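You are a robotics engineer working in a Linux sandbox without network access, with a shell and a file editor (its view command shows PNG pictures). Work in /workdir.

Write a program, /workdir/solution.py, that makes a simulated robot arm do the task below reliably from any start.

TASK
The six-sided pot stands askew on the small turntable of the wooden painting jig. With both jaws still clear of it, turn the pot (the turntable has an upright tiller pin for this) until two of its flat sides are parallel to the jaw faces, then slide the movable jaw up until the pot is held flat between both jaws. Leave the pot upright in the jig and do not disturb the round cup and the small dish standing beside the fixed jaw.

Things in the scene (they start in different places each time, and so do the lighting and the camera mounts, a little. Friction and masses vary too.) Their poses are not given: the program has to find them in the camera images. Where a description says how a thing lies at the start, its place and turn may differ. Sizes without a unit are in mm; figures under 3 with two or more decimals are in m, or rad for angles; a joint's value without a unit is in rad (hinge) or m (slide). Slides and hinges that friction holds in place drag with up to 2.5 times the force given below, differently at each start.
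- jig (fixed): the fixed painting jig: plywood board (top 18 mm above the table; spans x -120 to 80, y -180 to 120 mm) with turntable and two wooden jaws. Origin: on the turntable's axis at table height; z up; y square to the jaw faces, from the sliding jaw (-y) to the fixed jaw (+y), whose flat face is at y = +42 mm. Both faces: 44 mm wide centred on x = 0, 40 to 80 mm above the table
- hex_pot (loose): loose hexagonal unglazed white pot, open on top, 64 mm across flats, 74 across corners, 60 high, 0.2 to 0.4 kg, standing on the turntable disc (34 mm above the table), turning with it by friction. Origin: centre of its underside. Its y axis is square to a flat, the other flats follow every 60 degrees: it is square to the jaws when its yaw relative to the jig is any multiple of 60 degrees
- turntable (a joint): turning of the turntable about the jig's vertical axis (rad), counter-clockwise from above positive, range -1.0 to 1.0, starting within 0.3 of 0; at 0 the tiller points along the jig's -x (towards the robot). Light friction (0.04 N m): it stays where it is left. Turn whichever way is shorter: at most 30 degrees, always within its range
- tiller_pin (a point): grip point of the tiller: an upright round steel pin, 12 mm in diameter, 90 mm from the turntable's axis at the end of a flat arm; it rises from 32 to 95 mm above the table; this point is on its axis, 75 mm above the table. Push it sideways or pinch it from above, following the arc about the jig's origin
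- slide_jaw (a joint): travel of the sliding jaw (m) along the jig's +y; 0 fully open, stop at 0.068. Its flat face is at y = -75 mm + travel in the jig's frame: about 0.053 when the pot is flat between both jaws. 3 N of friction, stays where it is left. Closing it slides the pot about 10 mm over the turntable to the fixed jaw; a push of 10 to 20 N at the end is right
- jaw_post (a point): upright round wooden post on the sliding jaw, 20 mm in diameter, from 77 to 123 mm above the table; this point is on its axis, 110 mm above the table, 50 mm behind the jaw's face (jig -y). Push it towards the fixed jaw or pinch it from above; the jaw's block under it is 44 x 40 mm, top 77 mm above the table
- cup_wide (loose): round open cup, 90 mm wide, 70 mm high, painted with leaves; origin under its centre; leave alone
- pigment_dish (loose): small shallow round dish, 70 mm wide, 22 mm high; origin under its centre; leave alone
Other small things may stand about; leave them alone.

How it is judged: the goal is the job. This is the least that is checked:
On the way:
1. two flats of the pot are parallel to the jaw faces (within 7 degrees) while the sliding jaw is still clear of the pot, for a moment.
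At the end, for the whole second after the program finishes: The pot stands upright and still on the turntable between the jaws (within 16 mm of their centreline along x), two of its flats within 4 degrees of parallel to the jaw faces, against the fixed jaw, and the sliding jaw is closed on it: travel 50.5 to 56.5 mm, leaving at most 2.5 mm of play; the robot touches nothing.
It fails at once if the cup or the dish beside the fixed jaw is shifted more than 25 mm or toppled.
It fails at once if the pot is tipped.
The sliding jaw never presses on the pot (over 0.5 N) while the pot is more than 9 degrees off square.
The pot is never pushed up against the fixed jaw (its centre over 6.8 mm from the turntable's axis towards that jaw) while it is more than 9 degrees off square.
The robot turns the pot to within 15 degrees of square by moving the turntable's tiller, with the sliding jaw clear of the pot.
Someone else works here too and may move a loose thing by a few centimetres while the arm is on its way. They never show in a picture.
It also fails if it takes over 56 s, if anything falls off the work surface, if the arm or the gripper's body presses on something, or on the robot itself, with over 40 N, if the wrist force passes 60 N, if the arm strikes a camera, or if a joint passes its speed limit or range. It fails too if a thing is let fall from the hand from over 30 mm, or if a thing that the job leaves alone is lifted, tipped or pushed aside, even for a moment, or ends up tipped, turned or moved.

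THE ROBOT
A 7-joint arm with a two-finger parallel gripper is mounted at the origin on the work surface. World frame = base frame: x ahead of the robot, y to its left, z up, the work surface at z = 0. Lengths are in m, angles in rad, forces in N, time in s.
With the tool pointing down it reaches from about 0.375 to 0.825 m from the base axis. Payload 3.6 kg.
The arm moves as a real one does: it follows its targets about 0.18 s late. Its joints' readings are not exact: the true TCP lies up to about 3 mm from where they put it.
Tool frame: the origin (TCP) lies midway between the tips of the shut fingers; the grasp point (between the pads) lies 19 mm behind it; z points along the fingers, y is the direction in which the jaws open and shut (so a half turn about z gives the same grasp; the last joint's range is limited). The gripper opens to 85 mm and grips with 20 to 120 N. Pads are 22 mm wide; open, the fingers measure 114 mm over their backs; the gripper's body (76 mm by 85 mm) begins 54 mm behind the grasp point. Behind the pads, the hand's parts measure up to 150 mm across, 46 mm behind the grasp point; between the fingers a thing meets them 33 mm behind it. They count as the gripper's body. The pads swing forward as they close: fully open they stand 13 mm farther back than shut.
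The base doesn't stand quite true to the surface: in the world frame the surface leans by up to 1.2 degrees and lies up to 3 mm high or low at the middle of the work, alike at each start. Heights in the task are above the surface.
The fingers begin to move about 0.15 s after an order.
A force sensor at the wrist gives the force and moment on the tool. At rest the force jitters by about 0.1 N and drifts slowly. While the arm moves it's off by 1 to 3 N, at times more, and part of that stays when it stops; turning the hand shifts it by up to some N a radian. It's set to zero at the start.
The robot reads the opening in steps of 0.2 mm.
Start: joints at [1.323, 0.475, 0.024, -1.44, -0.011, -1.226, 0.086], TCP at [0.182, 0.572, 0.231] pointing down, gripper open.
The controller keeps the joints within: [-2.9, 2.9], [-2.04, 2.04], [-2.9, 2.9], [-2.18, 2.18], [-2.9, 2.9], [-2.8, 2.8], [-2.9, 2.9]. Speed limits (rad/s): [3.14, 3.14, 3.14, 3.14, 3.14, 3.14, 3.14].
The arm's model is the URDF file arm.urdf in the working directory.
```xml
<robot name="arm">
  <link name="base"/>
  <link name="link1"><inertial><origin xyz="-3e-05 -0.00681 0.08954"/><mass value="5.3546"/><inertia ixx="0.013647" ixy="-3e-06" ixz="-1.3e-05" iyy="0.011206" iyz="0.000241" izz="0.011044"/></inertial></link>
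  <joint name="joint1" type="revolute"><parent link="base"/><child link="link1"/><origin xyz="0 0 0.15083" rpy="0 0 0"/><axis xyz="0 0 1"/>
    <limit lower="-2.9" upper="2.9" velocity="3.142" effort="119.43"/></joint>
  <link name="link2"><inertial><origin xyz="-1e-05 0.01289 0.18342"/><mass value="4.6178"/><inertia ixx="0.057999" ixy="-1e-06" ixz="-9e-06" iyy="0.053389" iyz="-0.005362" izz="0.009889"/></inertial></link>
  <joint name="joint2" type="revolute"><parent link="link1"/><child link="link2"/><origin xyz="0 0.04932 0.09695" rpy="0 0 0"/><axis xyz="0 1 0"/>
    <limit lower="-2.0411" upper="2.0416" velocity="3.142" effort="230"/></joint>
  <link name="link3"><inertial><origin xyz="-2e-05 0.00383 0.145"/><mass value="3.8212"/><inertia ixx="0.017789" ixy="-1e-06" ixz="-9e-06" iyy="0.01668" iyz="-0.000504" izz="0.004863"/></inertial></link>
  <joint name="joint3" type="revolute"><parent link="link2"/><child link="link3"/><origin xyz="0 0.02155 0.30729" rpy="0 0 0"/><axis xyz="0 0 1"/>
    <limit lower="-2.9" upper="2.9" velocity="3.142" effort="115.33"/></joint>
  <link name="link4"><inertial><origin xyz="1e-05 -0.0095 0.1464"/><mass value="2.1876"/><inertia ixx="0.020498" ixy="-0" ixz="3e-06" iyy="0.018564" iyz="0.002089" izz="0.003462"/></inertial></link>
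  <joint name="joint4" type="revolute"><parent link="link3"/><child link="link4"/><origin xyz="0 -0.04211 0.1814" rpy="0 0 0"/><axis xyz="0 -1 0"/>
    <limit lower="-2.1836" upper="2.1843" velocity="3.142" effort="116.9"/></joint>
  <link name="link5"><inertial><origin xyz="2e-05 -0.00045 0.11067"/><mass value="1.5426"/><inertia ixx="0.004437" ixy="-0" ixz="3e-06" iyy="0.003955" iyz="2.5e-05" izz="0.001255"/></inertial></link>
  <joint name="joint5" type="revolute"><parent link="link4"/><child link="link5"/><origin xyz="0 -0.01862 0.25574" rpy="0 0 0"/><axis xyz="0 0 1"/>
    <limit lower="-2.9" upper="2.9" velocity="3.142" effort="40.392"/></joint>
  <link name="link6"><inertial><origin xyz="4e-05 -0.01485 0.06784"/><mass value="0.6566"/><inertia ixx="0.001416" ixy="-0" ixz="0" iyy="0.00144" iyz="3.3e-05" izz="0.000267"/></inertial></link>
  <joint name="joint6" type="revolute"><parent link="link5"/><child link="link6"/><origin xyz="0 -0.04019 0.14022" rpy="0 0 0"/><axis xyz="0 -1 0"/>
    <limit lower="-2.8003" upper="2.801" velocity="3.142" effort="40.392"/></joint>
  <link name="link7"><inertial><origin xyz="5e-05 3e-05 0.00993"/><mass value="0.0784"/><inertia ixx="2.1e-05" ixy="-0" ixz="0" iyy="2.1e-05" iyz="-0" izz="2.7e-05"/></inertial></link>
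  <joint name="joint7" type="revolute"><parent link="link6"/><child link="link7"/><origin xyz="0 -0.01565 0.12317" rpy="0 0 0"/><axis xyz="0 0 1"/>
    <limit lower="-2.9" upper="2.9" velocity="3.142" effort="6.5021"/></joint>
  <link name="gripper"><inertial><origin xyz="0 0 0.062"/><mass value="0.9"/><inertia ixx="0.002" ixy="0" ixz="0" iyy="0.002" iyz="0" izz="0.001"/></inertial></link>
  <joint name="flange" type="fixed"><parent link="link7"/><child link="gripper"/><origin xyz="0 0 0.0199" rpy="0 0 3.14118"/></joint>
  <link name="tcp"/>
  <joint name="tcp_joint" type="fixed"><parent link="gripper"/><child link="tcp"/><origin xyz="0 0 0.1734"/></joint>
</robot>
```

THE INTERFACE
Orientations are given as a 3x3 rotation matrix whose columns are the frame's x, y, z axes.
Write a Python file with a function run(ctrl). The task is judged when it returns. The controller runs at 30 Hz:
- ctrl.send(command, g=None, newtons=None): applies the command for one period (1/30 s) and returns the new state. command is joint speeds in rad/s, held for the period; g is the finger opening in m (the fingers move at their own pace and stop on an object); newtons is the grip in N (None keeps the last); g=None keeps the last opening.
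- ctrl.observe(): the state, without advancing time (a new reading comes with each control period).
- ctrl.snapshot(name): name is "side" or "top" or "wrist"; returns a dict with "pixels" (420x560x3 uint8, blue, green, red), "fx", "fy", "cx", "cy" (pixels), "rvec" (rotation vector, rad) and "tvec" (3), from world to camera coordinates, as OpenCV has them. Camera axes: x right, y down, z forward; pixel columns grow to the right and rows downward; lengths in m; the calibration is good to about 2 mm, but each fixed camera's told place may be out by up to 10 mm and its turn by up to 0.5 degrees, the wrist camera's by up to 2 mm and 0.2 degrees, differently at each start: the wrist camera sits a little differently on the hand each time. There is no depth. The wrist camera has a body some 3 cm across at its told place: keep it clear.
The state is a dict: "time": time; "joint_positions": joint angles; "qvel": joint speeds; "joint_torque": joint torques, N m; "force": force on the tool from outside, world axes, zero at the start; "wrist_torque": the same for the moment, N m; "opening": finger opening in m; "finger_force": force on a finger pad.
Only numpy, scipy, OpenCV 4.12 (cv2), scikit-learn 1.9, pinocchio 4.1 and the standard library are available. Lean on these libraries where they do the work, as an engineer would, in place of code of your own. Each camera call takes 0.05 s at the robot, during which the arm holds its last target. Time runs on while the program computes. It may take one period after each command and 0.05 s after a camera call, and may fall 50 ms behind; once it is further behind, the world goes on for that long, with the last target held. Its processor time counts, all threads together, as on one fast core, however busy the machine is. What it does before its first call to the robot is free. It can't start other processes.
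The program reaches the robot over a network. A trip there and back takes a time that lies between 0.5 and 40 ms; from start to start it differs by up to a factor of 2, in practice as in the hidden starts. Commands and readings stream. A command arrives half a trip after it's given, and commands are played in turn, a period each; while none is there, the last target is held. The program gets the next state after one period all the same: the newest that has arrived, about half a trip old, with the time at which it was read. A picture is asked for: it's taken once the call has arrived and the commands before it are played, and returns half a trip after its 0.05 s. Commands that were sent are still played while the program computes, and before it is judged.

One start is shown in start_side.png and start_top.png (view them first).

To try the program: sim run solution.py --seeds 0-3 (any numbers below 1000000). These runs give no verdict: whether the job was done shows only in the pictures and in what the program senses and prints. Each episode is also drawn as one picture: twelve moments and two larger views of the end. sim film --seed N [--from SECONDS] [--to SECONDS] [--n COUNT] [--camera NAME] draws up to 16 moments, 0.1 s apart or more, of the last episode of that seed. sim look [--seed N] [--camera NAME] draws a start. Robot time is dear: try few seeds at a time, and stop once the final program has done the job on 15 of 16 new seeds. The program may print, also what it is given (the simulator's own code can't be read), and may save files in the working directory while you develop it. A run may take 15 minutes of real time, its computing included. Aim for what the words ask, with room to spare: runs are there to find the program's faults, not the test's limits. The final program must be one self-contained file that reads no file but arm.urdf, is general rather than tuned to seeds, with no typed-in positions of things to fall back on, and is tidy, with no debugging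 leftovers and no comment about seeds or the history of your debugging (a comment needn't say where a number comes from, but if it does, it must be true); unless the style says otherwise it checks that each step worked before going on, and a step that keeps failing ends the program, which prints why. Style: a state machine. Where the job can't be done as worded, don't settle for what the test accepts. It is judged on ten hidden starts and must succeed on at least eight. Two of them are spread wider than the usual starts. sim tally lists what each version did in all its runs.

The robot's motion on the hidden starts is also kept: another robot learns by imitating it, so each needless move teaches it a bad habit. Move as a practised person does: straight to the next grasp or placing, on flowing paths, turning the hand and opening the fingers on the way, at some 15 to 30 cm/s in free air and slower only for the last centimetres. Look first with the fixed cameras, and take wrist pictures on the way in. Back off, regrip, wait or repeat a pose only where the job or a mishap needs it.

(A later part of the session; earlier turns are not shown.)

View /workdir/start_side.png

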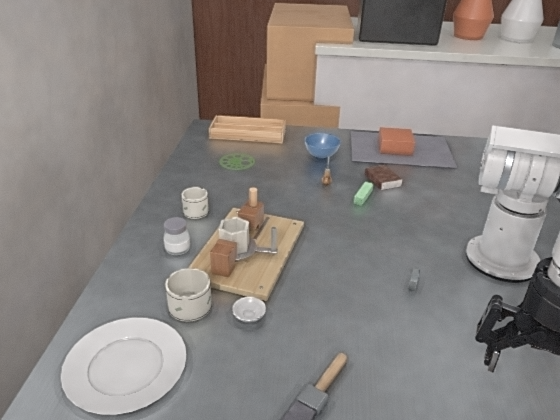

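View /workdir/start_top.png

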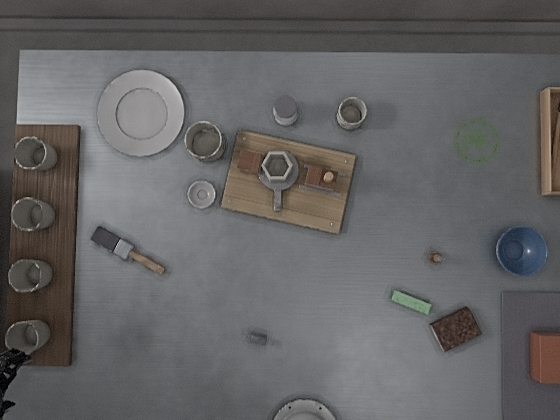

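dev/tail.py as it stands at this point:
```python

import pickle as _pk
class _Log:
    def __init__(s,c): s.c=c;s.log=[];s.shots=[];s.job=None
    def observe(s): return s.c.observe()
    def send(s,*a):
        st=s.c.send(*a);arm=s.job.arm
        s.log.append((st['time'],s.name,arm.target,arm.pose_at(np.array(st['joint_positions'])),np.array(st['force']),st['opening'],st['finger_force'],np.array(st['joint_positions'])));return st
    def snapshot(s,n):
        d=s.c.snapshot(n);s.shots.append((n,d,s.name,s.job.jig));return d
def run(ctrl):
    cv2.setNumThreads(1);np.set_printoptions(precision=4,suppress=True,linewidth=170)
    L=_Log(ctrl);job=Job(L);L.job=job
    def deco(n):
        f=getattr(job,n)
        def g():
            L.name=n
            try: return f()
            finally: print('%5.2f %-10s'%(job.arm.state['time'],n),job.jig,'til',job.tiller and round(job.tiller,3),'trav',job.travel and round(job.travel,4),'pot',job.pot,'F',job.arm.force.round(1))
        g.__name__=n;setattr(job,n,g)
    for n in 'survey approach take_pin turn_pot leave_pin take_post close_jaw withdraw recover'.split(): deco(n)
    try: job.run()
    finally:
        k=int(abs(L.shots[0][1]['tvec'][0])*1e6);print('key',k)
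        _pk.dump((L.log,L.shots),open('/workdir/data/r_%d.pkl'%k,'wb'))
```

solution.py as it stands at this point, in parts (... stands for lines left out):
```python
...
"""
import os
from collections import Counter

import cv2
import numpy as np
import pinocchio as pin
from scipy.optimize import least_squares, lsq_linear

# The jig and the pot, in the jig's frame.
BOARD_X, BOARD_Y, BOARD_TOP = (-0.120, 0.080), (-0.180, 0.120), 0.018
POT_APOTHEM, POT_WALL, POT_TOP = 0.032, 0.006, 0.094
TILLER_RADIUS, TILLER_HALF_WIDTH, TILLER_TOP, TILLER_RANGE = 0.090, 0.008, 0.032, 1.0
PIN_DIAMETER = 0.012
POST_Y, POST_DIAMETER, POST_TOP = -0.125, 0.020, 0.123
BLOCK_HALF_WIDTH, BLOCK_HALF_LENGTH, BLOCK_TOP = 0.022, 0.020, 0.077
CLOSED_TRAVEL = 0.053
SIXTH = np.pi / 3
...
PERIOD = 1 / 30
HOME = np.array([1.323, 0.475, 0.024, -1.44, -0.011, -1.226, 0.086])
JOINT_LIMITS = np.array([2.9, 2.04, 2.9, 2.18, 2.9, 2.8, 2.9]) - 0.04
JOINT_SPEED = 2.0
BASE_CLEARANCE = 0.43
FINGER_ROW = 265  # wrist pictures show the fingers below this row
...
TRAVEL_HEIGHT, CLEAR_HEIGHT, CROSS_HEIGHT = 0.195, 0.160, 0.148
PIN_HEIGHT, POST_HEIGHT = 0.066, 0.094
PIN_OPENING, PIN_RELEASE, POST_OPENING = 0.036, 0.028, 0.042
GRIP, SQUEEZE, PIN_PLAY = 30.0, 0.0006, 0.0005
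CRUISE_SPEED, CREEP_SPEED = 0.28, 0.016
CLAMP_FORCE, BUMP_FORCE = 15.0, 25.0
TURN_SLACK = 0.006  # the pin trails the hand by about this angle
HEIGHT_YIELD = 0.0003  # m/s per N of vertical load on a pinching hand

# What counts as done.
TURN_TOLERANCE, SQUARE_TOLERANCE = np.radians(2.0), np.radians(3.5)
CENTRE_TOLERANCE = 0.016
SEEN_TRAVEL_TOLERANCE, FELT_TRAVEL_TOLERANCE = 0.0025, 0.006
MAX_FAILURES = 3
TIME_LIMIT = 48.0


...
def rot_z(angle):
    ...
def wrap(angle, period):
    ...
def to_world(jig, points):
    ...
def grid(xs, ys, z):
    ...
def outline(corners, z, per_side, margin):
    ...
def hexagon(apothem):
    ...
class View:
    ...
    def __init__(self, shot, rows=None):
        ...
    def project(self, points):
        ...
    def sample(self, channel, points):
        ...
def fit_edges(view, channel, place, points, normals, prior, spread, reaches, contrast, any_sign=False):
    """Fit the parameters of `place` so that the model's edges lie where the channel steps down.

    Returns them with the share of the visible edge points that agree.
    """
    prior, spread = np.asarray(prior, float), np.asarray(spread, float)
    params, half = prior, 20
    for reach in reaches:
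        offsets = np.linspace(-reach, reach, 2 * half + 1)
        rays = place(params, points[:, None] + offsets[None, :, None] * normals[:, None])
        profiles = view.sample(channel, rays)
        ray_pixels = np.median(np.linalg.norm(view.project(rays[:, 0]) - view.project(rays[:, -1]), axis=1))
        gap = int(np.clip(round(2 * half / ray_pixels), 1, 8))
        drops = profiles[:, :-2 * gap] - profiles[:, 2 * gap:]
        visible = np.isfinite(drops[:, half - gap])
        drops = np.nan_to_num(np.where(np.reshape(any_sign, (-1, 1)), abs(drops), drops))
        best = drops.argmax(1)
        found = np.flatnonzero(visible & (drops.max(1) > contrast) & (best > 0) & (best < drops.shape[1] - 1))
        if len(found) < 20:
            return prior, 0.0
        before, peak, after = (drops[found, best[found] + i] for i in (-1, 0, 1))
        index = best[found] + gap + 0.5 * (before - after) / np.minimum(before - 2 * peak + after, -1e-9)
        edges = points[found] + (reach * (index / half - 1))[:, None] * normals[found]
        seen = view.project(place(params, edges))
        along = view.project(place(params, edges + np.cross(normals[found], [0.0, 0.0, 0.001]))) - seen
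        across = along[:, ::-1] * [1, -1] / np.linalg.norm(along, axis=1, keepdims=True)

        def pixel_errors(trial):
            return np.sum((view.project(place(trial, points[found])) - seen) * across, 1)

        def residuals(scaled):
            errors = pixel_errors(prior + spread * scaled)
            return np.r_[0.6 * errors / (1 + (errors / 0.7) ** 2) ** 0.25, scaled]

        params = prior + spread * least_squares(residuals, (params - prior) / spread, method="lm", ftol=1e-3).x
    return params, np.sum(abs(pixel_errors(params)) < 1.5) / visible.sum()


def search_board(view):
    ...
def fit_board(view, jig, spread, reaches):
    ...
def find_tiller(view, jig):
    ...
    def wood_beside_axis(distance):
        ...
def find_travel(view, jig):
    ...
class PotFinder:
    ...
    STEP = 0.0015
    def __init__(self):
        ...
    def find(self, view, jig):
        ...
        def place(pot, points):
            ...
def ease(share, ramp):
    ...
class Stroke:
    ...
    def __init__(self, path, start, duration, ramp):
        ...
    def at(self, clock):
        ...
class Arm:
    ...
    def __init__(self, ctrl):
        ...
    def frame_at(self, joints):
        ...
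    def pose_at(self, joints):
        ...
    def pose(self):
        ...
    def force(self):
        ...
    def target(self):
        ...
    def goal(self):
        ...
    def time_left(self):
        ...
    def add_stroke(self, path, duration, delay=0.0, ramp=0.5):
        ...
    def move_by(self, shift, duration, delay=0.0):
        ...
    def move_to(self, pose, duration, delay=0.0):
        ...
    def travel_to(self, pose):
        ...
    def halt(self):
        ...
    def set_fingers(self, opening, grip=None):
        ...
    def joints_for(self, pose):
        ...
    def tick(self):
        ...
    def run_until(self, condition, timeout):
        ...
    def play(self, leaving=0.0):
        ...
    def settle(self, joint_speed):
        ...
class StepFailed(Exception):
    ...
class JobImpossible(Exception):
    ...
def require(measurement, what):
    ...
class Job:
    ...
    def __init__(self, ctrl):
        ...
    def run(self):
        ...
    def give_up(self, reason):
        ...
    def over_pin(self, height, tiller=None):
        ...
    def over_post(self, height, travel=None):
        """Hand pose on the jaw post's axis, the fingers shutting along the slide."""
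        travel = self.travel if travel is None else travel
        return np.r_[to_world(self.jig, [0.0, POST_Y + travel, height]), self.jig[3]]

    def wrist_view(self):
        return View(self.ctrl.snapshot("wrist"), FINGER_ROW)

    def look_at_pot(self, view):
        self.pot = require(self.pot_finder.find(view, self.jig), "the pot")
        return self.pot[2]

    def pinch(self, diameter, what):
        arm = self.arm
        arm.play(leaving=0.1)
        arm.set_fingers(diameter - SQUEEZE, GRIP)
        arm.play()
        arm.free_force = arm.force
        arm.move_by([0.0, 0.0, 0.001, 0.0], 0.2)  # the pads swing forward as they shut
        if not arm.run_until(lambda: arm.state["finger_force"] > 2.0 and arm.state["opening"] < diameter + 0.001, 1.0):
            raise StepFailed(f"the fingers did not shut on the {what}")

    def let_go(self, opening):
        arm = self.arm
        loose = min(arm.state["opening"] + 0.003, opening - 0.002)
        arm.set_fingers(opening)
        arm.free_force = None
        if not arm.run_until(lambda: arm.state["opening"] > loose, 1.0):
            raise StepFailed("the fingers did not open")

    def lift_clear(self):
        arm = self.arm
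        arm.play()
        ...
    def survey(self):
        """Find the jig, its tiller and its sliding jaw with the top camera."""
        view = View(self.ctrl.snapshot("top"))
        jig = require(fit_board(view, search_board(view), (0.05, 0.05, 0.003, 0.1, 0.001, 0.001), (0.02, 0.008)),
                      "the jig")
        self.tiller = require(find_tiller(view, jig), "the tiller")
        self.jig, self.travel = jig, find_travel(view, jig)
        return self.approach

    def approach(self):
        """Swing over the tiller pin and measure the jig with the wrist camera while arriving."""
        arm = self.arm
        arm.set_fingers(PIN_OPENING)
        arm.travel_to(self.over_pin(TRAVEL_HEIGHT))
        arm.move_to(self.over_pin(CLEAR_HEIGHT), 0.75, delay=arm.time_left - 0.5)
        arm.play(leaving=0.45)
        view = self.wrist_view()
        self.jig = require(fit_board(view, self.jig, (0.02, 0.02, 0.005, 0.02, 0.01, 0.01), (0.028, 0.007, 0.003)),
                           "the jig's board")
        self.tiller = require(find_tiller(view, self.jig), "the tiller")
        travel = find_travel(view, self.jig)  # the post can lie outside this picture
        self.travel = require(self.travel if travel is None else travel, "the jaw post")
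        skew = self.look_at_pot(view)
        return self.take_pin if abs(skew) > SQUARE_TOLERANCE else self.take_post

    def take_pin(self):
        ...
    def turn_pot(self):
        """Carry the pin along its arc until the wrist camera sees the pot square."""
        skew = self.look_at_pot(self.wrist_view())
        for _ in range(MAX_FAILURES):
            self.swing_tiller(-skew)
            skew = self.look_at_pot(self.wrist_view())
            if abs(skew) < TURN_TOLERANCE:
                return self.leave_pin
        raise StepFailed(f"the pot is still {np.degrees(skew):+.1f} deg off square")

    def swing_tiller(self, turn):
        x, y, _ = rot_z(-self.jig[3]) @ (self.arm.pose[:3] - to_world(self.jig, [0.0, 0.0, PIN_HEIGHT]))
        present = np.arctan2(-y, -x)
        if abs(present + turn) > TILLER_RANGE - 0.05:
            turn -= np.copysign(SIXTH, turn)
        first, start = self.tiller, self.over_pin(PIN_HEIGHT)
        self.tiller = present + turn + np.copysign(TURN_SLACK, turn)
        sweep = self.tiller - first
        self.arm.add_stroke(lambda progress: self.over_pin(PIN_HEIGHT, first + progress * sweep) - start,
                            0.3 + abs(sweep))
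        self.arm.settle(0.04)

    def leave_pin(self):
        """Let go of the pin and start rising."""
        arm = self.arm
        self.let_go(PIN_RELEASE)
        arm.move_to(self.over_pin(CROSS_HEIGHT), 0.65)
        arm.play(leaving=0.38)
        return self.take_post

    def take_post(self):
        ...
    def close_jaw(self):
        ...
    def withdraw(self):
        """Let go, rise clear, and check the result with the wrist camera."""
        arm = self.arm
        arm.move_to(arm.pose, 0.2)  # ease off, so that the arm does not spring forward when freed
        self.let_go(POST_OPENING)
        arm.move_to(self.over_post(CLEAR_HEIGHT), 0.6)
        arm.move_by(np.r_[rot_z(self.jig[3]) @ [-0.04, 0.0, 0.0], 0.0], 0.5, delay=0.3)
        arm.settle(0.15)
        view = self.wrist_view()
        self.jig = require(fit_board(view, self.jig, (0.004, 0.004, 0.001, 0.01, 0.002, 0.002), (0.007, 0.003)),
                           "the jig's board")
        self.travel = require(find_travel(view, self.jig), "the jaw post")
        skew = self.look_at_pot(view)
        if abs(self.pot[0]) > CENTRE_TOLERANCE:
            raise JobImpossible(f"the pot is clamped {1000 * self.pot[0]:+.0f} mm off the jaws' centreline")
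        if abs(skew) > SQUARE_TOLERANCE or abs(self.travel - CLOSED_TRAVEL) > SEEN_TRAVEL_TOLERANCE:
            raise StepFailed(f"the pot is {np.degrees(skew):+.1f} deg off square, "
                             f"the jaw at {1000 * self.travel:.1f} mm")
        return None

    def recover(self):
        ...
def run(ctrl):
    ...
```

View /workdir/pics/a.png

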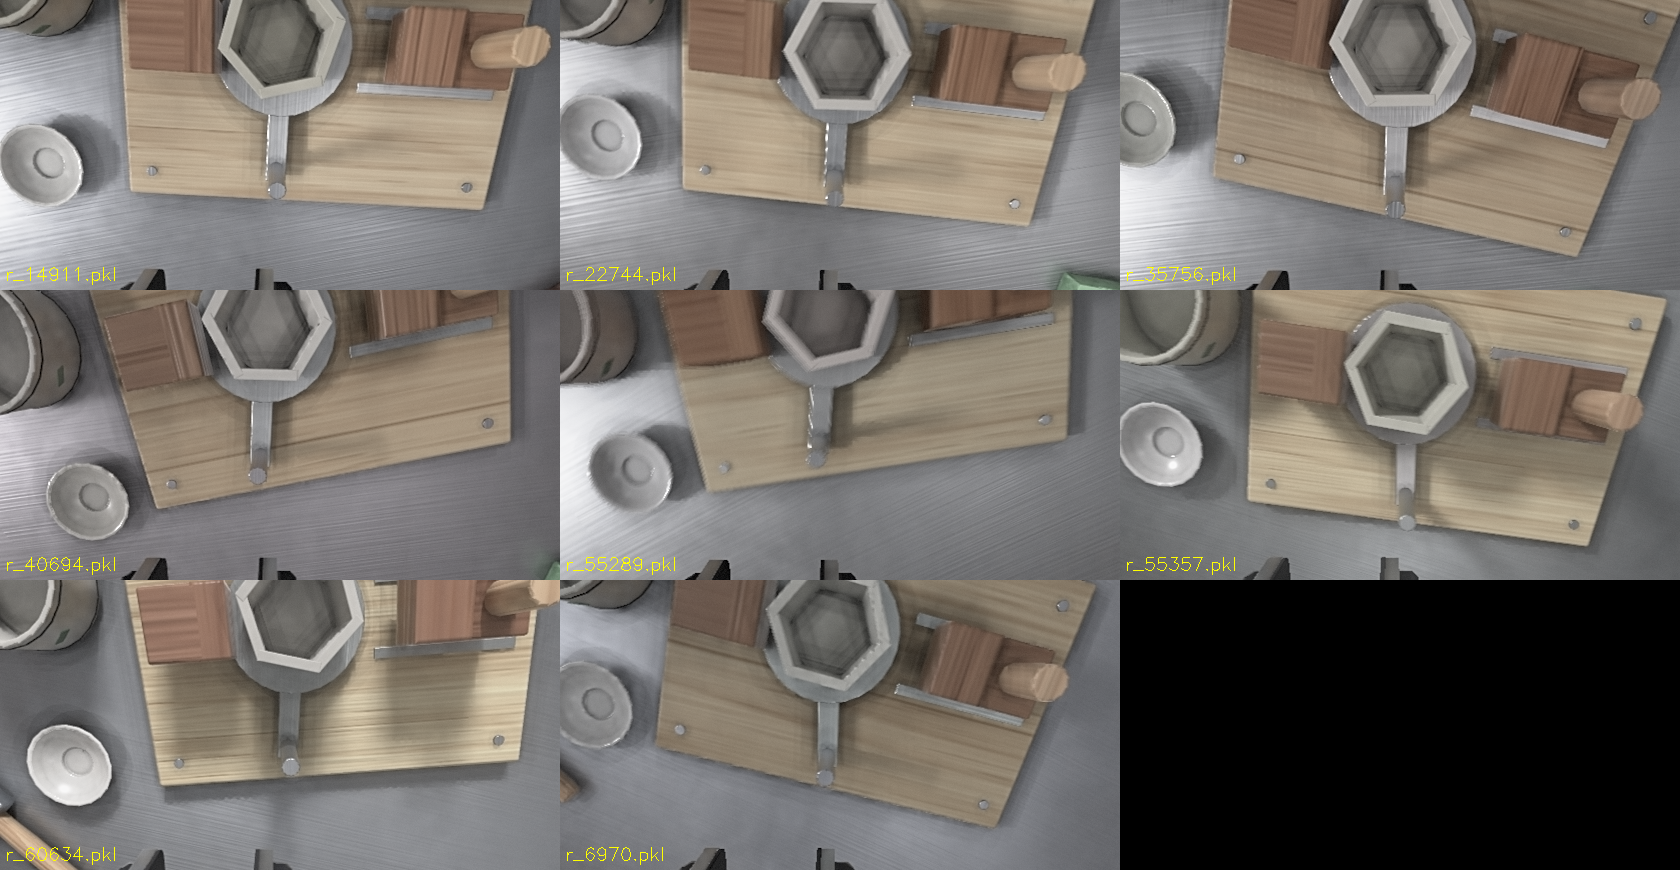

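```bash
cd /workdir; cat > dev/t10.py <<'E'
import sys;sys.path.insert(0,'.')
import solution as S
from solution import *
import pickle,glob
np.set_printoptions(precision=4,suppress=True,linewidth=170)
pf=PotFinder();fe=S.fit_edges;last=[0]
def w(*a,**k):
    r=fe(*a,**k);last[0]=r[1];return r
S.fit_edges=w
for f in sorted(glob.glob('data/r_*.pkl')):
    log,shots=pickle.load(open(f,'rb'));o=[]
    fit_board(View(shots[0][1]),search_board(View(shots[0][1])),(0.05, 0.05, 0.003, 0.1, 0.001, 0.001), (0.02, 0.008));o.append('T%.2f'%last[0])
    for n,d,name,j in shots[1:]:
        v=View(d,265);b=''
        if name=='approach': j=fit_board(v,j,(0.02, 0.02, 0.005, 0.02, 0.01, 0.01), (0.028, 0.007, 0.003));b='B%.2f '%last[0]
        if name=='withdraw': j=fit_board(v,j,(.004,.004,.001,.01,.002,.002),(.007,.003));b='B%.2f '%last[0]
        p=pf.find(v,j);o.append('%s%s %.2f %s'%(b,name[:6],last[0],None if p is None else '%.1f'%np.degrees(p[2])))
    print(f[7:-4],' | '.join(o))
log,shots=pickle.load(open('data/r_55289.pkl','rb'))
ims=[s[1]['pixels'] for s in shots[2:8]]
cv2.imwrite('pics/a.png',np.vstack([np.hstack(ims[:3]),np.hstack(ims[3:6])]))
E
python dev/t10.py
```

View /workdir/pics/a.png

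```text
14911 T1.00 | B0.99 approa 0.89 -15.3 | turn_p 1.00 -15.9 | turn_p 0.94 1.4 | take_p 0.97 1.7 | B1.00 withdr 0.97 0.1
22744 T1.00 | B0.98 approa 0.90 -25.1 | turn_p 0.83 -24.0 | turn_p 0.91 1.1 | take_p 0.71 0.6 | B1.00 withdr 1.00 0.1
35756 T1.00 | B0.98 approa 0.94 -16.3 | turn_p 0.96 -15.2 | turn_p 0.97 -0.9 | take_p 0.98 -0.3 | B1.00 withdr 0.99 -0.0
40694 T1.00 | B1.00 approa 0.88 17.5 | turn_p 0.88 17.9 | turn_p 0.88 0.5 | take_p 0.96 0.3 | B1.00 withdr 0.97 0.2
55289 T1.00 | B1.00 approa 0.64 -25.5 | turn_p 0.84 -24.7 | turn_p 0.90 1.6 | take_p 0.42 None | B0.98 approa 0.86 2.0 | take_p 0.57 1.5 | B1.00 withdr 0.99 0.1
55357 T1.00 | B0.98 approa 0.84 28.2 | turn_p 0.86 29.7 | turn_p 0.93 -3.3 | turn_p 0.94 2.4 | turn_p 0.94 -0.4 | take_p 0.80 -0.9 | B1.00 withdr 0.95 0.1
60634 T1.00 | B0.99 approa 0.91 14.9 | turn_p 0.83 15.0 | turn_p 0.81 0.4 | take_p 0.91 0.4 | B1.00 withdr 0.96 0.2
6970 T1.00 | B0.99 approa 0.91 29.2 | turn_p 0.96 -29.8 | turn_p 0.91 1.2 | take_p 0.76 1.6 | B1.00 withdr 1.00 0.2
```

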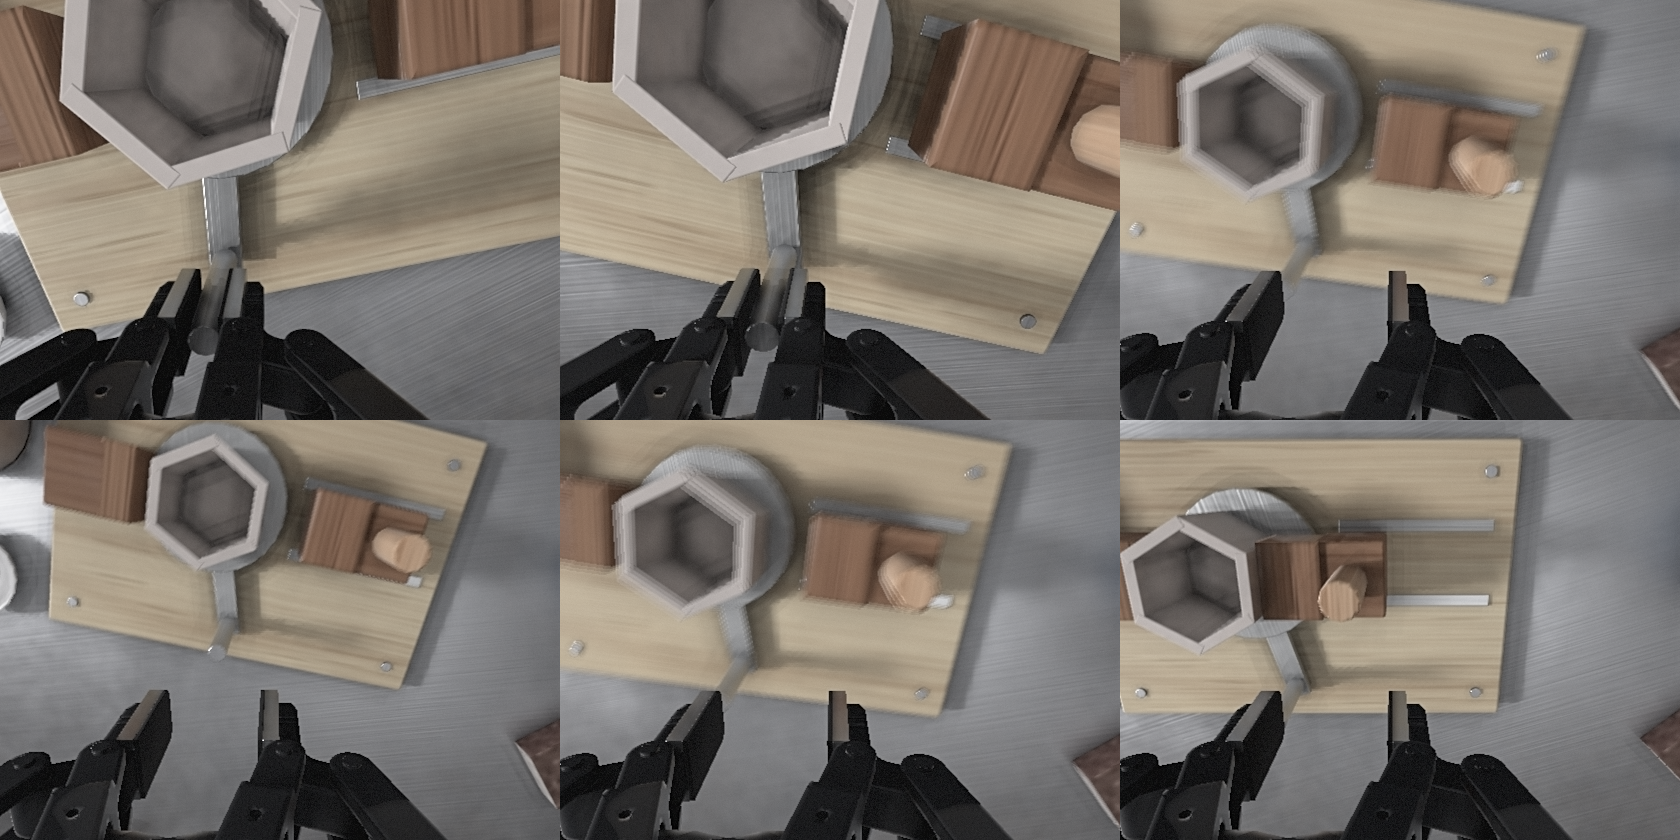

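```bash
cd /workdir; python - <<'E'
s=open('solution.py').read()
def rep(a,b):
    global s
    assert s.count(a)==1,a
    s=s.replace(a,b)
rep('''    def look_at_pot(self, view):
        self.pot = require(self.pot_finder.find(view, self.jig), "the pot")
        return self.pot[2]
''','''    def tiller_at(self, pose):
        """The turntable angle that puts the pin under a hand pose."""
        x, y, _ = rot_z(-self.jig[3]) @ (pose[:3] - to_world(self.jig, [0.0, 0.0, PIN_HEIGHT]))
        return np.arctan2(-y, -x)

    def measure_skew(self, view):
        """From a sharp picture: refine the jig's pose, if enough board shows, and measure the pot."""
        jig = fit_board(view, self.jig, FINE_SPREAD, (0.008, 0.003))
        self.jig = self.jig if jig is None else jig
        self.pot = require(self.pot_finder.find(view, self.jig), "the pot")
        return self.pot[2]
''')
rep('''# What counts as done.''','''# How far off the jig's pose may be before a fit: in the top picture, the first wrist one, later ones.
TOP_SPREAD = (0.05, 0.05, 0.003, 0.1, 0.001, 0.001)
WRIST_SPREAD = (0.02, 0.02, 0.005, 0.02, 0.01, 0.01)
FINE_SPREAD = (0.004, 0.004, 0.001, 0.01, 0.002, 0.002)

# What counts as done.''')
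rep('''(0.05, 0.05, 0.003, 0.1, 0.001, 0.001), (0.02, 0.008)),
                      "the jig")''','''TOP_SPREAD, (0.02, 0.008)), "the jig")''')
rep('''(0.02, 0.02, 0.005, 0.02, 0.01, 0.01), (0.028, 0.007, 0.003)),
                           "the jig's board")''','''WRIST_SPREAD, (0.028, 0.007, 0.003)), "the jig's board")''')
rep('leaving=0.45','leaving=0.39')
rep('''        skew = self.look_at_pot(view)
        return self.take_pin if abs(skew) > SQUARE_TOLERANCE else self.take_post
''','''        pot = self.pot_finder.find(view, self.jig)
        return self.take_post if pot is not None and abs(pot[2]) < SQUARE_TOLERANCE else self.take_pin
''')
rep('''        skew = self.look_at_pot(self.wrist_view())
        if abs(skew) > SQUARE_TOLERANCE:
            raise StepFailed(f"the pot is {np.degrees(skew):+.1f} deg off square")
''','''        pot = self.pot_finder.find(self.wrist_view(), self.jig)  # a second opinion; motion may blur it
        if pot is not None and abs(pot[2]) > KNOCK_TOLERANCE:
            raise StepFailed(f"the pot has turned {np.degrees(pot[2]):+.1f} deg off square")
''')
rep('TURN_TOLERANCE, SQUARE_TOLERANCE = np.radians(2.0), np.radians(3.5)','TURN_TOLERANCE, SQUARE_TOLERANCE, KNOCK_TOLERANCE = np.radians([2.0, 3.0, 4.5])')
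rep('''        self.jig = require(fit_board(view, self.jig, (0.004, 0.004, 0.001, 0.01, 0.002, 0.002), (0.007, 0.003)),
                           "the jig's board")
        self.travel = require(find_travel(view, self.jig), "the jaw post")
        skew = self.look_at_pot(view)
''','''        skew = self.measure_skew(view)
        self.travel = require(find_travel(view, self.jig), "the jaw post")
''')
s=s.replace('look_at_pot(','measure_skew(')
a=s.index("        x, y, _ = rot_z(-self.jig[3]) @ (self.arm.pose[:3]");b=s.index("    def leave_pin")
s=s[:a]+'''        arm = self.arm
        present, commanded = self.tiller_at(arm.pose), self.tiller_at(arm.goal)
        if abs(present + turn) > TILLER_RANGE - 0.05:
            turn -= np.copysign(SIXTH, turn)
        self.tiller = present + turn + np.copysign(TURN_SLACK, turn)
        sweep = self.tiller - commanded
        arc = [self.over_pin(PIN_HEIGHT, commanded + sweep * share) for share in np.linspace(0, 1, 5)]
        arm.add_stroke(CubicSpline(np.linspace(0, 1, 5), arc - arc[0]), 0.3 + abs(sweep))
        arm.settle(0.04)

'''+s[b:]
rep('from scipy.optimize','from scipy.interpolate import CubicSpline\nfrom scipy.optimize')
rep('arc = [self.over_pin(PIN_HEIGHT, commanded + sweep * share) for share in np.linspace(0, 1, 5)]','shares = np.linspace(0, 1, 5)\n        arc = np.array([self.over_pin(PIN_HEIGHT, commanded + sweep * share) for share in shares])')
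rep('CubicSpline(np.linspace(0, 1, 5),','CubicSpline(shares,')
rep('arm.move_to(self.over_pin(CROSS_HEIGHT), 0.65)','arm.move_by([0.0, 0.0, CROSS_HEIGHT - PIN_HEIGHT, 0.0], 0.65)')
rep('''        arm.move_to(self.over_post(CLEAR_HEIGHT), 0.6)''','''        arm.move_by([0.0, 0.0, CLEAR_HEIGHT - POST_HEIGHT, 0.0], 0.6)''')
# move the swing helper next to the other helpers
a=s.index("    def swing_tiller");b=s.index("    def leave_pin");h=s[a:b];s=s[:a]+s[b:]
rep("    def let_go(",h.replace('turn):\n','turn):\n        """Carry the pin along its arc, counting the turn from where the hand really is."""\n',1)+"    def let_go(")
rep('"""Carry the pin along its arc until the wrist camera sees the pot square."""','"""Swing the tiller until the wrist camera sees the pot square."""')
open('solution.py','w').write(s)
E
sed -i "s/if name=='withdraw': j=fit_board(v,j,(.004,.004,.001,.01,.002,.002),(.007,.003));b='B%.2f '%last\[0\]/if name in('withdraw','turn_pot'): j2=fit_board(v,j,FINE_SPREAD,(.008,.003));b='B%.2f %s '%(last[0],((j2-j)[[0,1,3]]*1e3).round(1));j=j2/" dev/t10.py; python dev/t10.py
cat solution.py dev/tail.py > dev_run.py; sim run dev_run.py --seeds 11-14
```

```text
seed 11: ran (10.85 s)
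  peaks (forces smoothed over 0.04 s; joint_speed as a share of its limit): {'wrist_N': 21.49, 'joint_speed': 0.41}
  printed:
     0.00 survey     [ 0.5029 -0.0599 -0.0024 -0.3277  0.     -0.    ] til -0.205 trav 0.0128 pot None F [0. 0. 0.]
     2.78 approach   [ 0.5129 -0.0631 -0.0077 -0.3221  0.0011 -0.0039] til -0.21 trav 0.0128 pot None F [ 0.7 -0.7  1.3]
     4.04 take_pin   [ 0.5129 -0.0631 -0.0077 -0.3221  0.0011 -0.0039] til -0.21 trav 0.0128 pot None F [-0.2  0.5  1.6]
     5.09 turn_pot   [ 0.5126 -0.0609 -0.0075 -0.3217  0.0011 -0.0039] til 0.25 trav 0.0128 pot [-0.0034 -0.0029  0.0042] F [-1.4  1.5 -0.9]
     5.65 leave_pin  [ 0.5126 -0.0609 -0.0075 -0.3217  0.0011 -0.0039] til 0.25 trav 0.0128 pot [-0.0034 -0.0029  0.0042] F [-0.8  0.9 -1.9]
     7.17 take_post  [ 0.5126 -0.0609 -0.0075 -0.3217  0.0011 -0.0039] til 0.25 trav 0.0128 pot [-0.0034 -0.0029  0.0042] F [-1.4 -1.1  6.1]
     8.43 close_jaw  [ 0.5126 -0.0609 -0.0075 -0.3217  0.0011 -0.0039] til 0.25 trav 0.0523 pot [-0.0034 -0.0029  0.0042] F [  6.5 -19.5  -6.9]
     9.50 withdraw   [ 0.5099 -0.0611 -0.0075 -0.3179  0.001  -0.004 ] til 0.25 trav 0.0536 pot [-0.0021  0.0108  0.002 ] F [-0.3  0.2 -0.7]
    Done: pot +0.1 deg off square and -2.1 mm off the centreline, jaw travel 53.6 mm.
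    key 55289
seed 12: ran (11.18 s)
  peaks (forces smoothed over 0.04 s; joint_speed as a share of its limit): {'wrist_N': 15.54, 'joint_speed': 0.34}
  printed:
     0.00 survey     [ 0.6482  0.0286 -0.0032 -0.2301  0.      0.    ] til -0.08 trav 0.0036 pot None F [0. 0. 0.]
     2.82 approach   [ 0.6491  0.0206 -0.004  -0.2139  0.0013 -0.003 ] til -0.09 trav 0.0036 pot None F [-0.3 -0.3 -0.4]
     4.08 take_pin   [ 0.6491  0.0206 -0.004  -0.2139  0.0013 -0.003 ] til -0.09 trav 0.0036 pot None F [-0.3  0.2  0.9]
     5.03 turn_pot   [ 0.6491  0.0206 -0.004  -0.2139  0.0013 -0.003 ] til 0.247 trav 0.0036 pot [-0.0007 -0.0011  0.0206] F [-0.4  0.9 -0.2]
     5.58 leave_pin  [ 0.6491  0.0206 -0.004  -0.2139  0.0013 -0.003 ] til 0.247 trav 0.0036 pot [-0.0007 -0.0011  0.0206] F [-0.8  0.4 -1.6]
     7.17 take_post  [ 0.6491  0.0206 -0.004  -0.2139  0.0013 -0.003 ] til 0.247 trav 0.0036 pot [-0.0007 -0.0011  0.0206] F [-1.2 -2.3  1.5]
     8.73 close_jaw  [ 0.6491  0.0206 -0.004  -0.2139  0.0013 -0.003 ] til 0.247 trav 0.0517 pot [-0.0007 -0.0011  0.0206] F [  2.7 -14.7  -0.4]
     9.83 withdraw   [ 0.6471  0.0203 -0.004  -0.2148  0.0012 -0.0031] til 0.247 trav 0.0532 pot [0.0012 0.0107 0.0028] F [-0.5  0.6  0.1]
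    Done: pot +0.2 deg off square and +1.2 mm off the centreline, jaw travel 53.2 mm.
    key 34458
seed 13: ran (11.08 s)
  peaks (forces smoothed over 0.04 s; joint_speed as a share of its limit): {'wrist_N': 18.34, 'joint_speed': 0.28}
  printed:
     0.00 survey     [ 0.6092 -0.009   0.0002 -0.1682 -0.     -0.    ] til -0.245 trav 0.0108 pot None F [0. 0. 0.]
     2.82 approach   [ 0.6019 -0.0185 -0.0043 -0.1553 -0.002  -0.0068] til -0.255 trav 0.0108 pot None F [0.  0.2 0.2]
     4.08 take_pin   [ 0.6019 -0.0185 -0.0043 -0.1553 -0.002  -0.0068] til -0.255 trav 0.0108 pot None F [0.6 0.5 0.8]
     4.92 turn_pot   [ 0.6012 -0.0175 -0.0043 -0.1556 -0.002  -0.0068] til 0.001 trav 0.0108 pot [ 0.0001 -0.0018  0.0074] F [ 0.1  1.7 -0.6]
     5.47 leave_pin  [ 0.6012 -0.0175 -0.0043 -0.1556 -0.002  -0.0068] til 0.001 trav 0.0108 pot [ 0.0001 -0.0018  0.0074] F [-0.3  0.3 -1.6]
     7.13 take_post  [ 0.6012 -0.0175 -0.0043 -0.1556 -0.002  -0.0068] til 0.001 trav 0.0108 pot [ 0.0001 -0.0018  0.0074] F [0.5 0.5 0.8]
     8.63 close_jaw  [ 0.6012 -0.0175 -0.0043 -0.1556 -0.002  -0.0068] til 0.001 trav 0.0528 pot [ 0.0001 -0.0018  0.0074] F [  6.7 -16.2  -3.4]
     9.73 withdraw   [ 0.5996 -0.0182 -0.0043 -0.1554 -0.0021 -0.0069] til 0.001 trav 0.0528 pot [0.001  0.0103 0.0023] F [0.2 0.7 0.5]
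    Done: pot +0.1 deg off square and +1.0 mm off the centreline, jaw travel 52.8 mm.
    key 52681
seed 14: ran (11.05 s)
  peaks (forces smoothed over 0.04 s; joint_speed as a share of its limit): {'wrist_N': 20.03, 'joint_speed': 0.4}
  printed:
     0.00 survey     [ 0.5033  0.0844 -0.0012  0.2578  0.     -0.    ] til 0.09 trav 0.0068 pot None F [0. 0. 0.]
     2.55 approach   [ 0.5068  0.0741 -0.0061  0.2607  0.0036 -0.0047] til 0.075 trav 0.0072 pot None F [ 0.5  0.1 -0.1]
     3.81 take_pin   [ 0.5068  0.0741 -0.0061  0.2607  0.0036 -0.0047] til 0.075 trav 0.0072 pot None F [-0.7  0.6  0.9]
     4.92 turn_pot   [ 0.5068  0.0741 -0.0061  0.2607  0.0036 -0.0047] til 0.554 trav 0.0072 pot [-0.0017  0.0035 -0.0073] F [-1.   0.5 -0.7]
     5.47 leave_pin  [ 0.5068  0.0741 -0.0061  0.2607  0.0036 -0.0047] til 0.554 trav 0.0072 pot [-0.0017  0.0035 -0.0073] F [-0.9 -0.4 -1.6]
     7.00 take_post  [ 0.5068  0.0741 -0.0061  0.2607  0.0036 -0.0047] til 0.554 trav 0.0072 pot [-0.0017  0.0035 -0.0073] F [-0.7 -1.3  1.7]
     8.63 close_jaw  [ 0.5068  0.0741 -0.0061  0.2607  0.0036 -0.0047] til 0.554 trav 0.0542 pot [-0.0017  0.0035 -0.0073] F [ 13.7 -12.1  -7.3]
     9.70 withdraw   [ 0.5045  0.0737 -0.0062  0.2635  0.0036 -0.0048] til 0.554 trav 0.054 pot [-0.0001  0.0113  0.0003] F [-0.5  0.2 -0.1]
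    Done: pot +0.0 deg off square and -0.1 mm off the centreline, jaw travel 54.0 mm.
    key 23453
seed 11 drawn, picture: /workdir/pics/film_30_11.png
seed 12 drawn, picture: /workdir/pics/film_30_12.png
seed 13 drawn, picture: /workdir/pics/film_30_13.png
seed 14 drawn, picture: /workdir/pics/film_30_14.png
4 run
Traceback (most recent call last):
  File "/workdir/dev/t10.py", line 16, in <module>
    if name in('withdraw','turn_pot'): j2=fit_board(v,j,FINE_SPREAD,(.008,.003));b='B%.2f %s '%(last[0],((j2-j)[[0,1,3]]*1e3).round(1));j=j2
                                                                                                          ~~^~
TypeError: unsupported operand type(s) for -: 'NoneType' and 'float'
```

```bash
cd /workdir; sed -i "s/j2=fit_board(v,j,FINE_SPREAD,(.008,.003));b=/j2=fit_board(v,j,FINE_SPREAD,(.008,.003));j2=j if j2 is None else j2;b=/" dev/t10.py; python dev/t10.py
python - <<'E'
import pickle,cv2,numpy as np,sys
sys.path.insert(0,'.')
from solution import *
ims=[]
for k in (34458,23453,6970):
  log,shots=pickle.load(open('data/r_%d.pkl'%k,'rb'))
  for n,d,name,j in shots[2:4]:
    v=View(d,265);im=d['pixels'].copy()
    P,N=outline([(BOARD_X[i], BOARD_Y[j]) for i, j in ((0, 0), (1, 0), (1, 1), (0, 1))],BOARD_TOP,50,.03)
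    for p in v.project(to_world(j,P[abs(P[:,0])>.034])): cv2.circle(im,tuple(np.int32(p.round()).tolist()),1,(0,0,255),-1)
    ims.append(im)
cv2.imwrite('pics/a.png',np.vstack([np.hstack(ims[::2]),np.hstack(ims[1::2])]))
E
```

View /workdir/pics/a.png

```text
14911 T1.00 | B0.99 approa 0.89 -15.3 | B0.00 [0. 0. 0.] turn_p 1.00 -15.9 | B0.00 [0. 0. 0.] turn_p 0.94 1.4 | take_p 0.97 1.7 | B1.00 [-2.2 -0.1  0.4] withdr 0.97 0.1
22744 T1.00 | B0.98 approa 0.90 -25.1 | B0.00 [0. 0. 0.] turn_p 0.83 -24.0 | B0.00 [0. 0. 0.] turn_p 0.91 1.1 | take_p 0.71 0.6 | B1.00 [-2.5  1.6  2.9] withdr 1.00 0.1
23453 T1.00 | B0.97 approa 0.83 -27.6 | B0.00 [0. 0. 0.] turn_p 0.96 -26.8 | B0.00 [0. 0. 0.] turn_p 0.86 -0.4 | take_p 0.94 -0.1 | B1.00 [-2.3 -0.4  2.8] withdr 0.94 0.0
34458 T1.00 | B0.99 approa 0.86 -18.8 | B0.00 [0. 0. 0.] turn_p 0.73 -18.4 | B0.00 [0. 0. 0.] turn_p 0.86 1.2 | take_p 0.89 1.3 | B1.00 [-2.  -0.4 -0.9] withdr 0.94 0.2
35756 T1.00 | B0.98 approa 0.94 -16.3 | B0.00 [0. 0. 0.] turn_p 0.96 -15.2 | B0.00 [0. 0. 0.] turn_p 0.97 -0.9 | take_p 0.98 -0.3 | B1.00 [-1.9  0.1  0.8] withdr 0.99 -0.0
40694 T1.00 | B1.00 approa 0.88 17.5 | B1.00 [-0.7  0.4  0.5] turn_p 0.88 17.9 | B1.00 [-0.2  0.3 -0.3] turn_p 0.89 0.6 | take_p 0.96 0.3 | B1.00 [-2.4 -0.7 -0.4] withdr 0.97 0.2
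52681 T1.00 | B1.00 approa 0.93 -14.5 | B1.00 [-0.7  1.  -0.4] turn_p 0.76 -13.6 | B0.00 [0. 0. 0.] turn_p 0.57 0.4 | take_p 0.89 0.9 | B1.00 [-1.6 -0.7  0.3] withdr 0.95 0.1
55289 T1.00 | B1.00 approa 0.66 -27.2 | B1.00 [-0.2  2.2  0.3] turn_p 0.83 -24.8 | B0.00 [0. 0. 0.] turn_p 0.88 0.2 | take_p 0.75 0.5 | B1.00 [-2.8 -0.3  3.8] withdr 1.00 0.1
55357 T1.00 | B0.98 approa 0.84 28.2 | B0.00 [0. 0. 0.] turn_p 0.86 29.7 | B1.00 [-0.9  1.4  1.1] turn_p 0.93 -3.4 | B1.00 [-0.8  1.4  0.3] turn_p 0.94 2.3 | B1.00 [-0.9  1.3  1. ] turn_p 0.94 -0.4 | take_p 0.80 -0.9 | B1.00 [-3.   0.5  4.6] withdr 0.94 0.2
60634 T1.00 | B0.99 approa 0.91 14.9 | B0.00 [0. 0. 0.] turn_p 0.83 15.0 | B1.00 [-0.3  0.5  0.5] turn_p 0.81 0.4 | take_p 0.91 0.4 | B1.00 [-2.5 -1.3  1.6] withdr 0.96 0.2
6970 T1.00 | B0.99 approa 0.91 29.2 | B0.00 [0. 0. 0.] turn_p 0.96 -29.8 | B1.00 [-1.5 -0.5  4.4] turn_p 0.93 0.9 | take_p 0.76 1.6 | B1.00 [-2.2  0.6  4.6] withdr 1.00 0.2
Traceback (most recent call last):
  File "/workdir/dev/t10.py", line 21, in <module>
    cv2.imwrite('pics/a.png',np.vstack([np.hstack(ims[:3]),np.hstack(ims[3:6])]))
                             ~~~~~~~~~^^^^^^^^^^^^^^^^^^^^^^^^^^^^^^^^^^^^^^^^^^
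ValueError: all the input array dimensions except for the concatenation axis must match exactly, but along dimension 1, the array at index 0 has size 1680 and the array at index 1 has size 560
```

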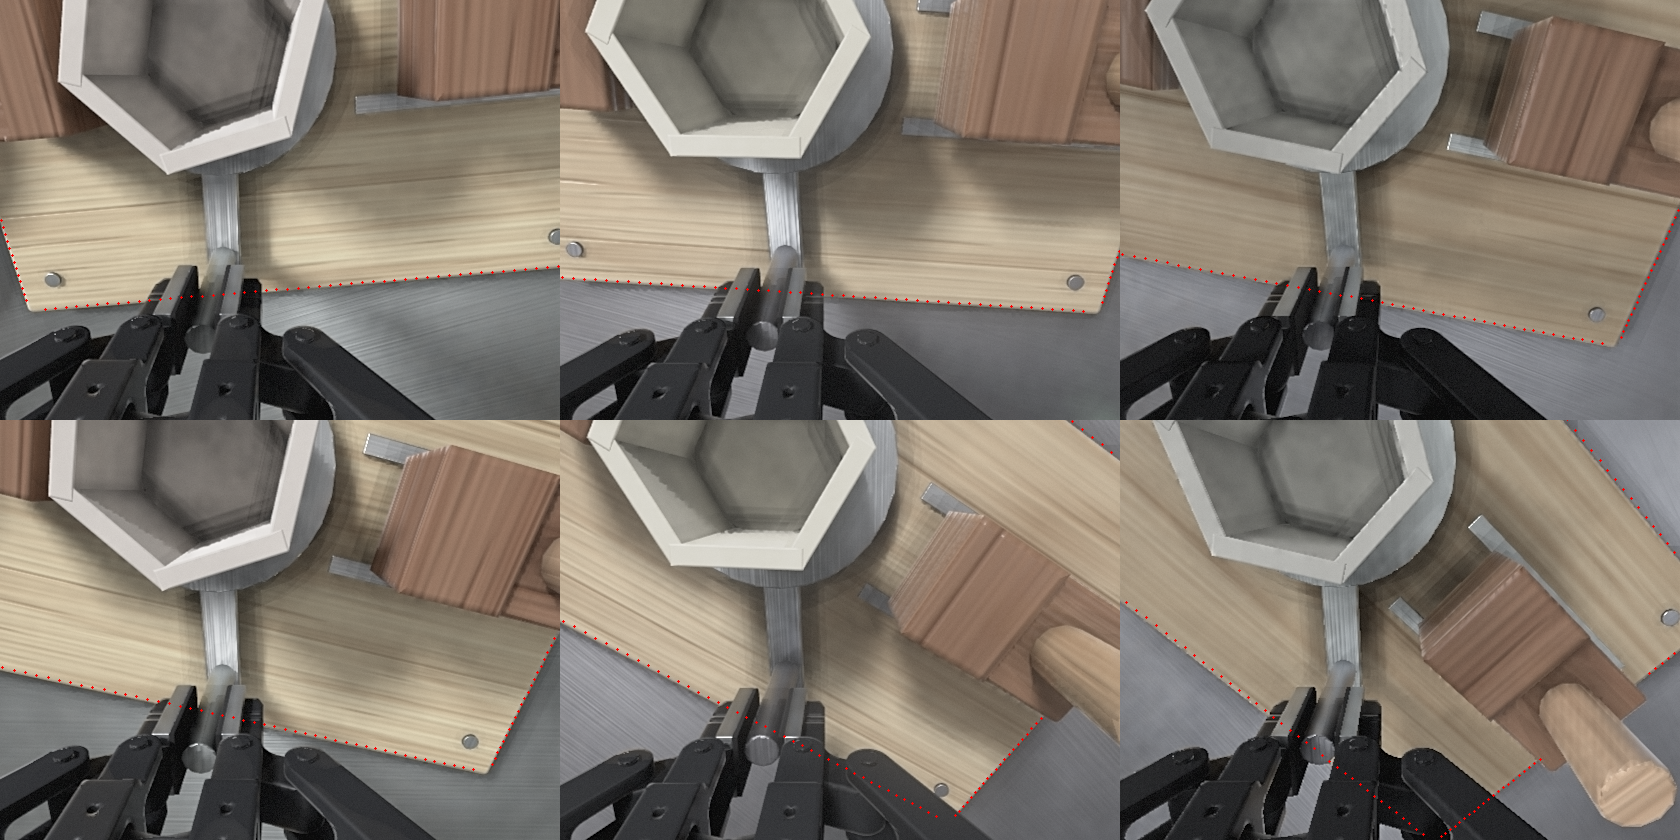

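```bash
cd /workdir; python - <<'E'
s=open('solution.py').read()
a="    return params, np.sum(abs(pixel_errors(params)) < 1.5) / visible.sum()"
assert a in s
s=s.replace(a,"    tolerance = max(1.5, 0.0008 * ray_pixels / (2 * reach))  # in pixels\n    return params, np.sum(abs(pixel_errors(params)) < tolerance) / visible.sum()")
open('solution.py','w').write(s)
E
sed -i '/^log,shots=pickle.load(open(.data.r_55289/,$d' dev/t10.py; python dev/t10.py | sed 's/B[01]\.[0-9]* \(\[[^]]*\] \)\?//g'
python - <<'E'
import pickle,cv2,numpy as np,sys
sys.path.insert(0,'.')
from solution import *
ims=[];pf=PotFinder()
for k,i in ((52681,3),(52681,2),(34458,2)):
    n,d,name,j=pickle.load(open('data/r_%d.pkl'%k,'rb'))[1][i]
    v=View(d,265);im=d['pixels'].copy();p=pf.find(v,j)
    for p in v.project(to_world(j,pf.points@rot_z(p[2]).T+[p[0],p[1],0])): cv2.circle(im,tuple(np.int32(p.round()).tolist()),1,(0,0,255),-1)
    ims.append(cv2.resize(im[:220,20:360],None,fx=1.8,fy=1.8))
cv2.imwrite('pics/a.png',np.hstack(ims))
E
```

View /workdir/pics/a.png

```text
14911 T1.00 | approa 0.89 -15.3 | turn_p 1.00 -15.9 | turn_p 0.99 1.4 | take_p 0.97 1.7 | withdr 0.97 0.1
22744 T1.00 | approa 0.90 -25.1 | turn_p 0.95 -24.0 | turn_p 0.96 1.1 | take_p 0.73 0.6 | withdr 1.00 0.1
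23453 T1.00 | approa 0.83 -27.6 | turn_p 0.96 -26.8 | turn_p 0.86 -0.4 | take_p 0.94 -0.1 | withdr 0.94 0.0
34458 T1.00 | approa 0.86 -18.8 | turn_p 0.85 -18.4 | turn_p 0.86 1.2 | take_p 0.89 1.3 | withdr 0.94 0.2
35756 T1.00 | approa 0.94 -16.3 | turn_p 0.96 -15.2 | turn_p 0.97 -0.9 | take_p 0.98 -0.3 | withdr 0.99 -0.0
40694 T1.00 | approa 0.88 17.5 | turn_p 1.00 17.9 | turn_p 0.97 0.6 | take_p 0.96 0.3 | withdr 0.97 0.2
52681 T1.00 | approa 0.93 -14.5 | turn_p 0.80 -13.6 | turn_p 0.89 0.4 | take_p 0.89 0.9 | withdr 0.95 0.1
55289 T1.00 | approa 0.66 -27.2 | turn_p 0.96 -24.8 | turn_p 0.93 0.2 | take_p 0.76 0.5 | withdr 1.00 0.1
55357 T1.00 | approa 0.84 28.2 | turn_p 0.92 29.7 | turn_p 0.93 -3.4 | turn_p 1.00 2.3 | turn_p 0.94 -0.4 | take_p 0.81 -0.9 | withdr 0.94 0.2
60634 T1.00 | approa 0.91 14.9 | turn_p 0.83 15.0 | turn_p 0.83 0.4 | take_p 0.91 0.4 | withdr 0.96 0.2
6970 T1.00 | approa 0.91 29.2 | turn_p 1.00 -29.8 | turn_p 0.96 0.9 | take_p 0.82 1.6 | withdr 1.00 0.2
```

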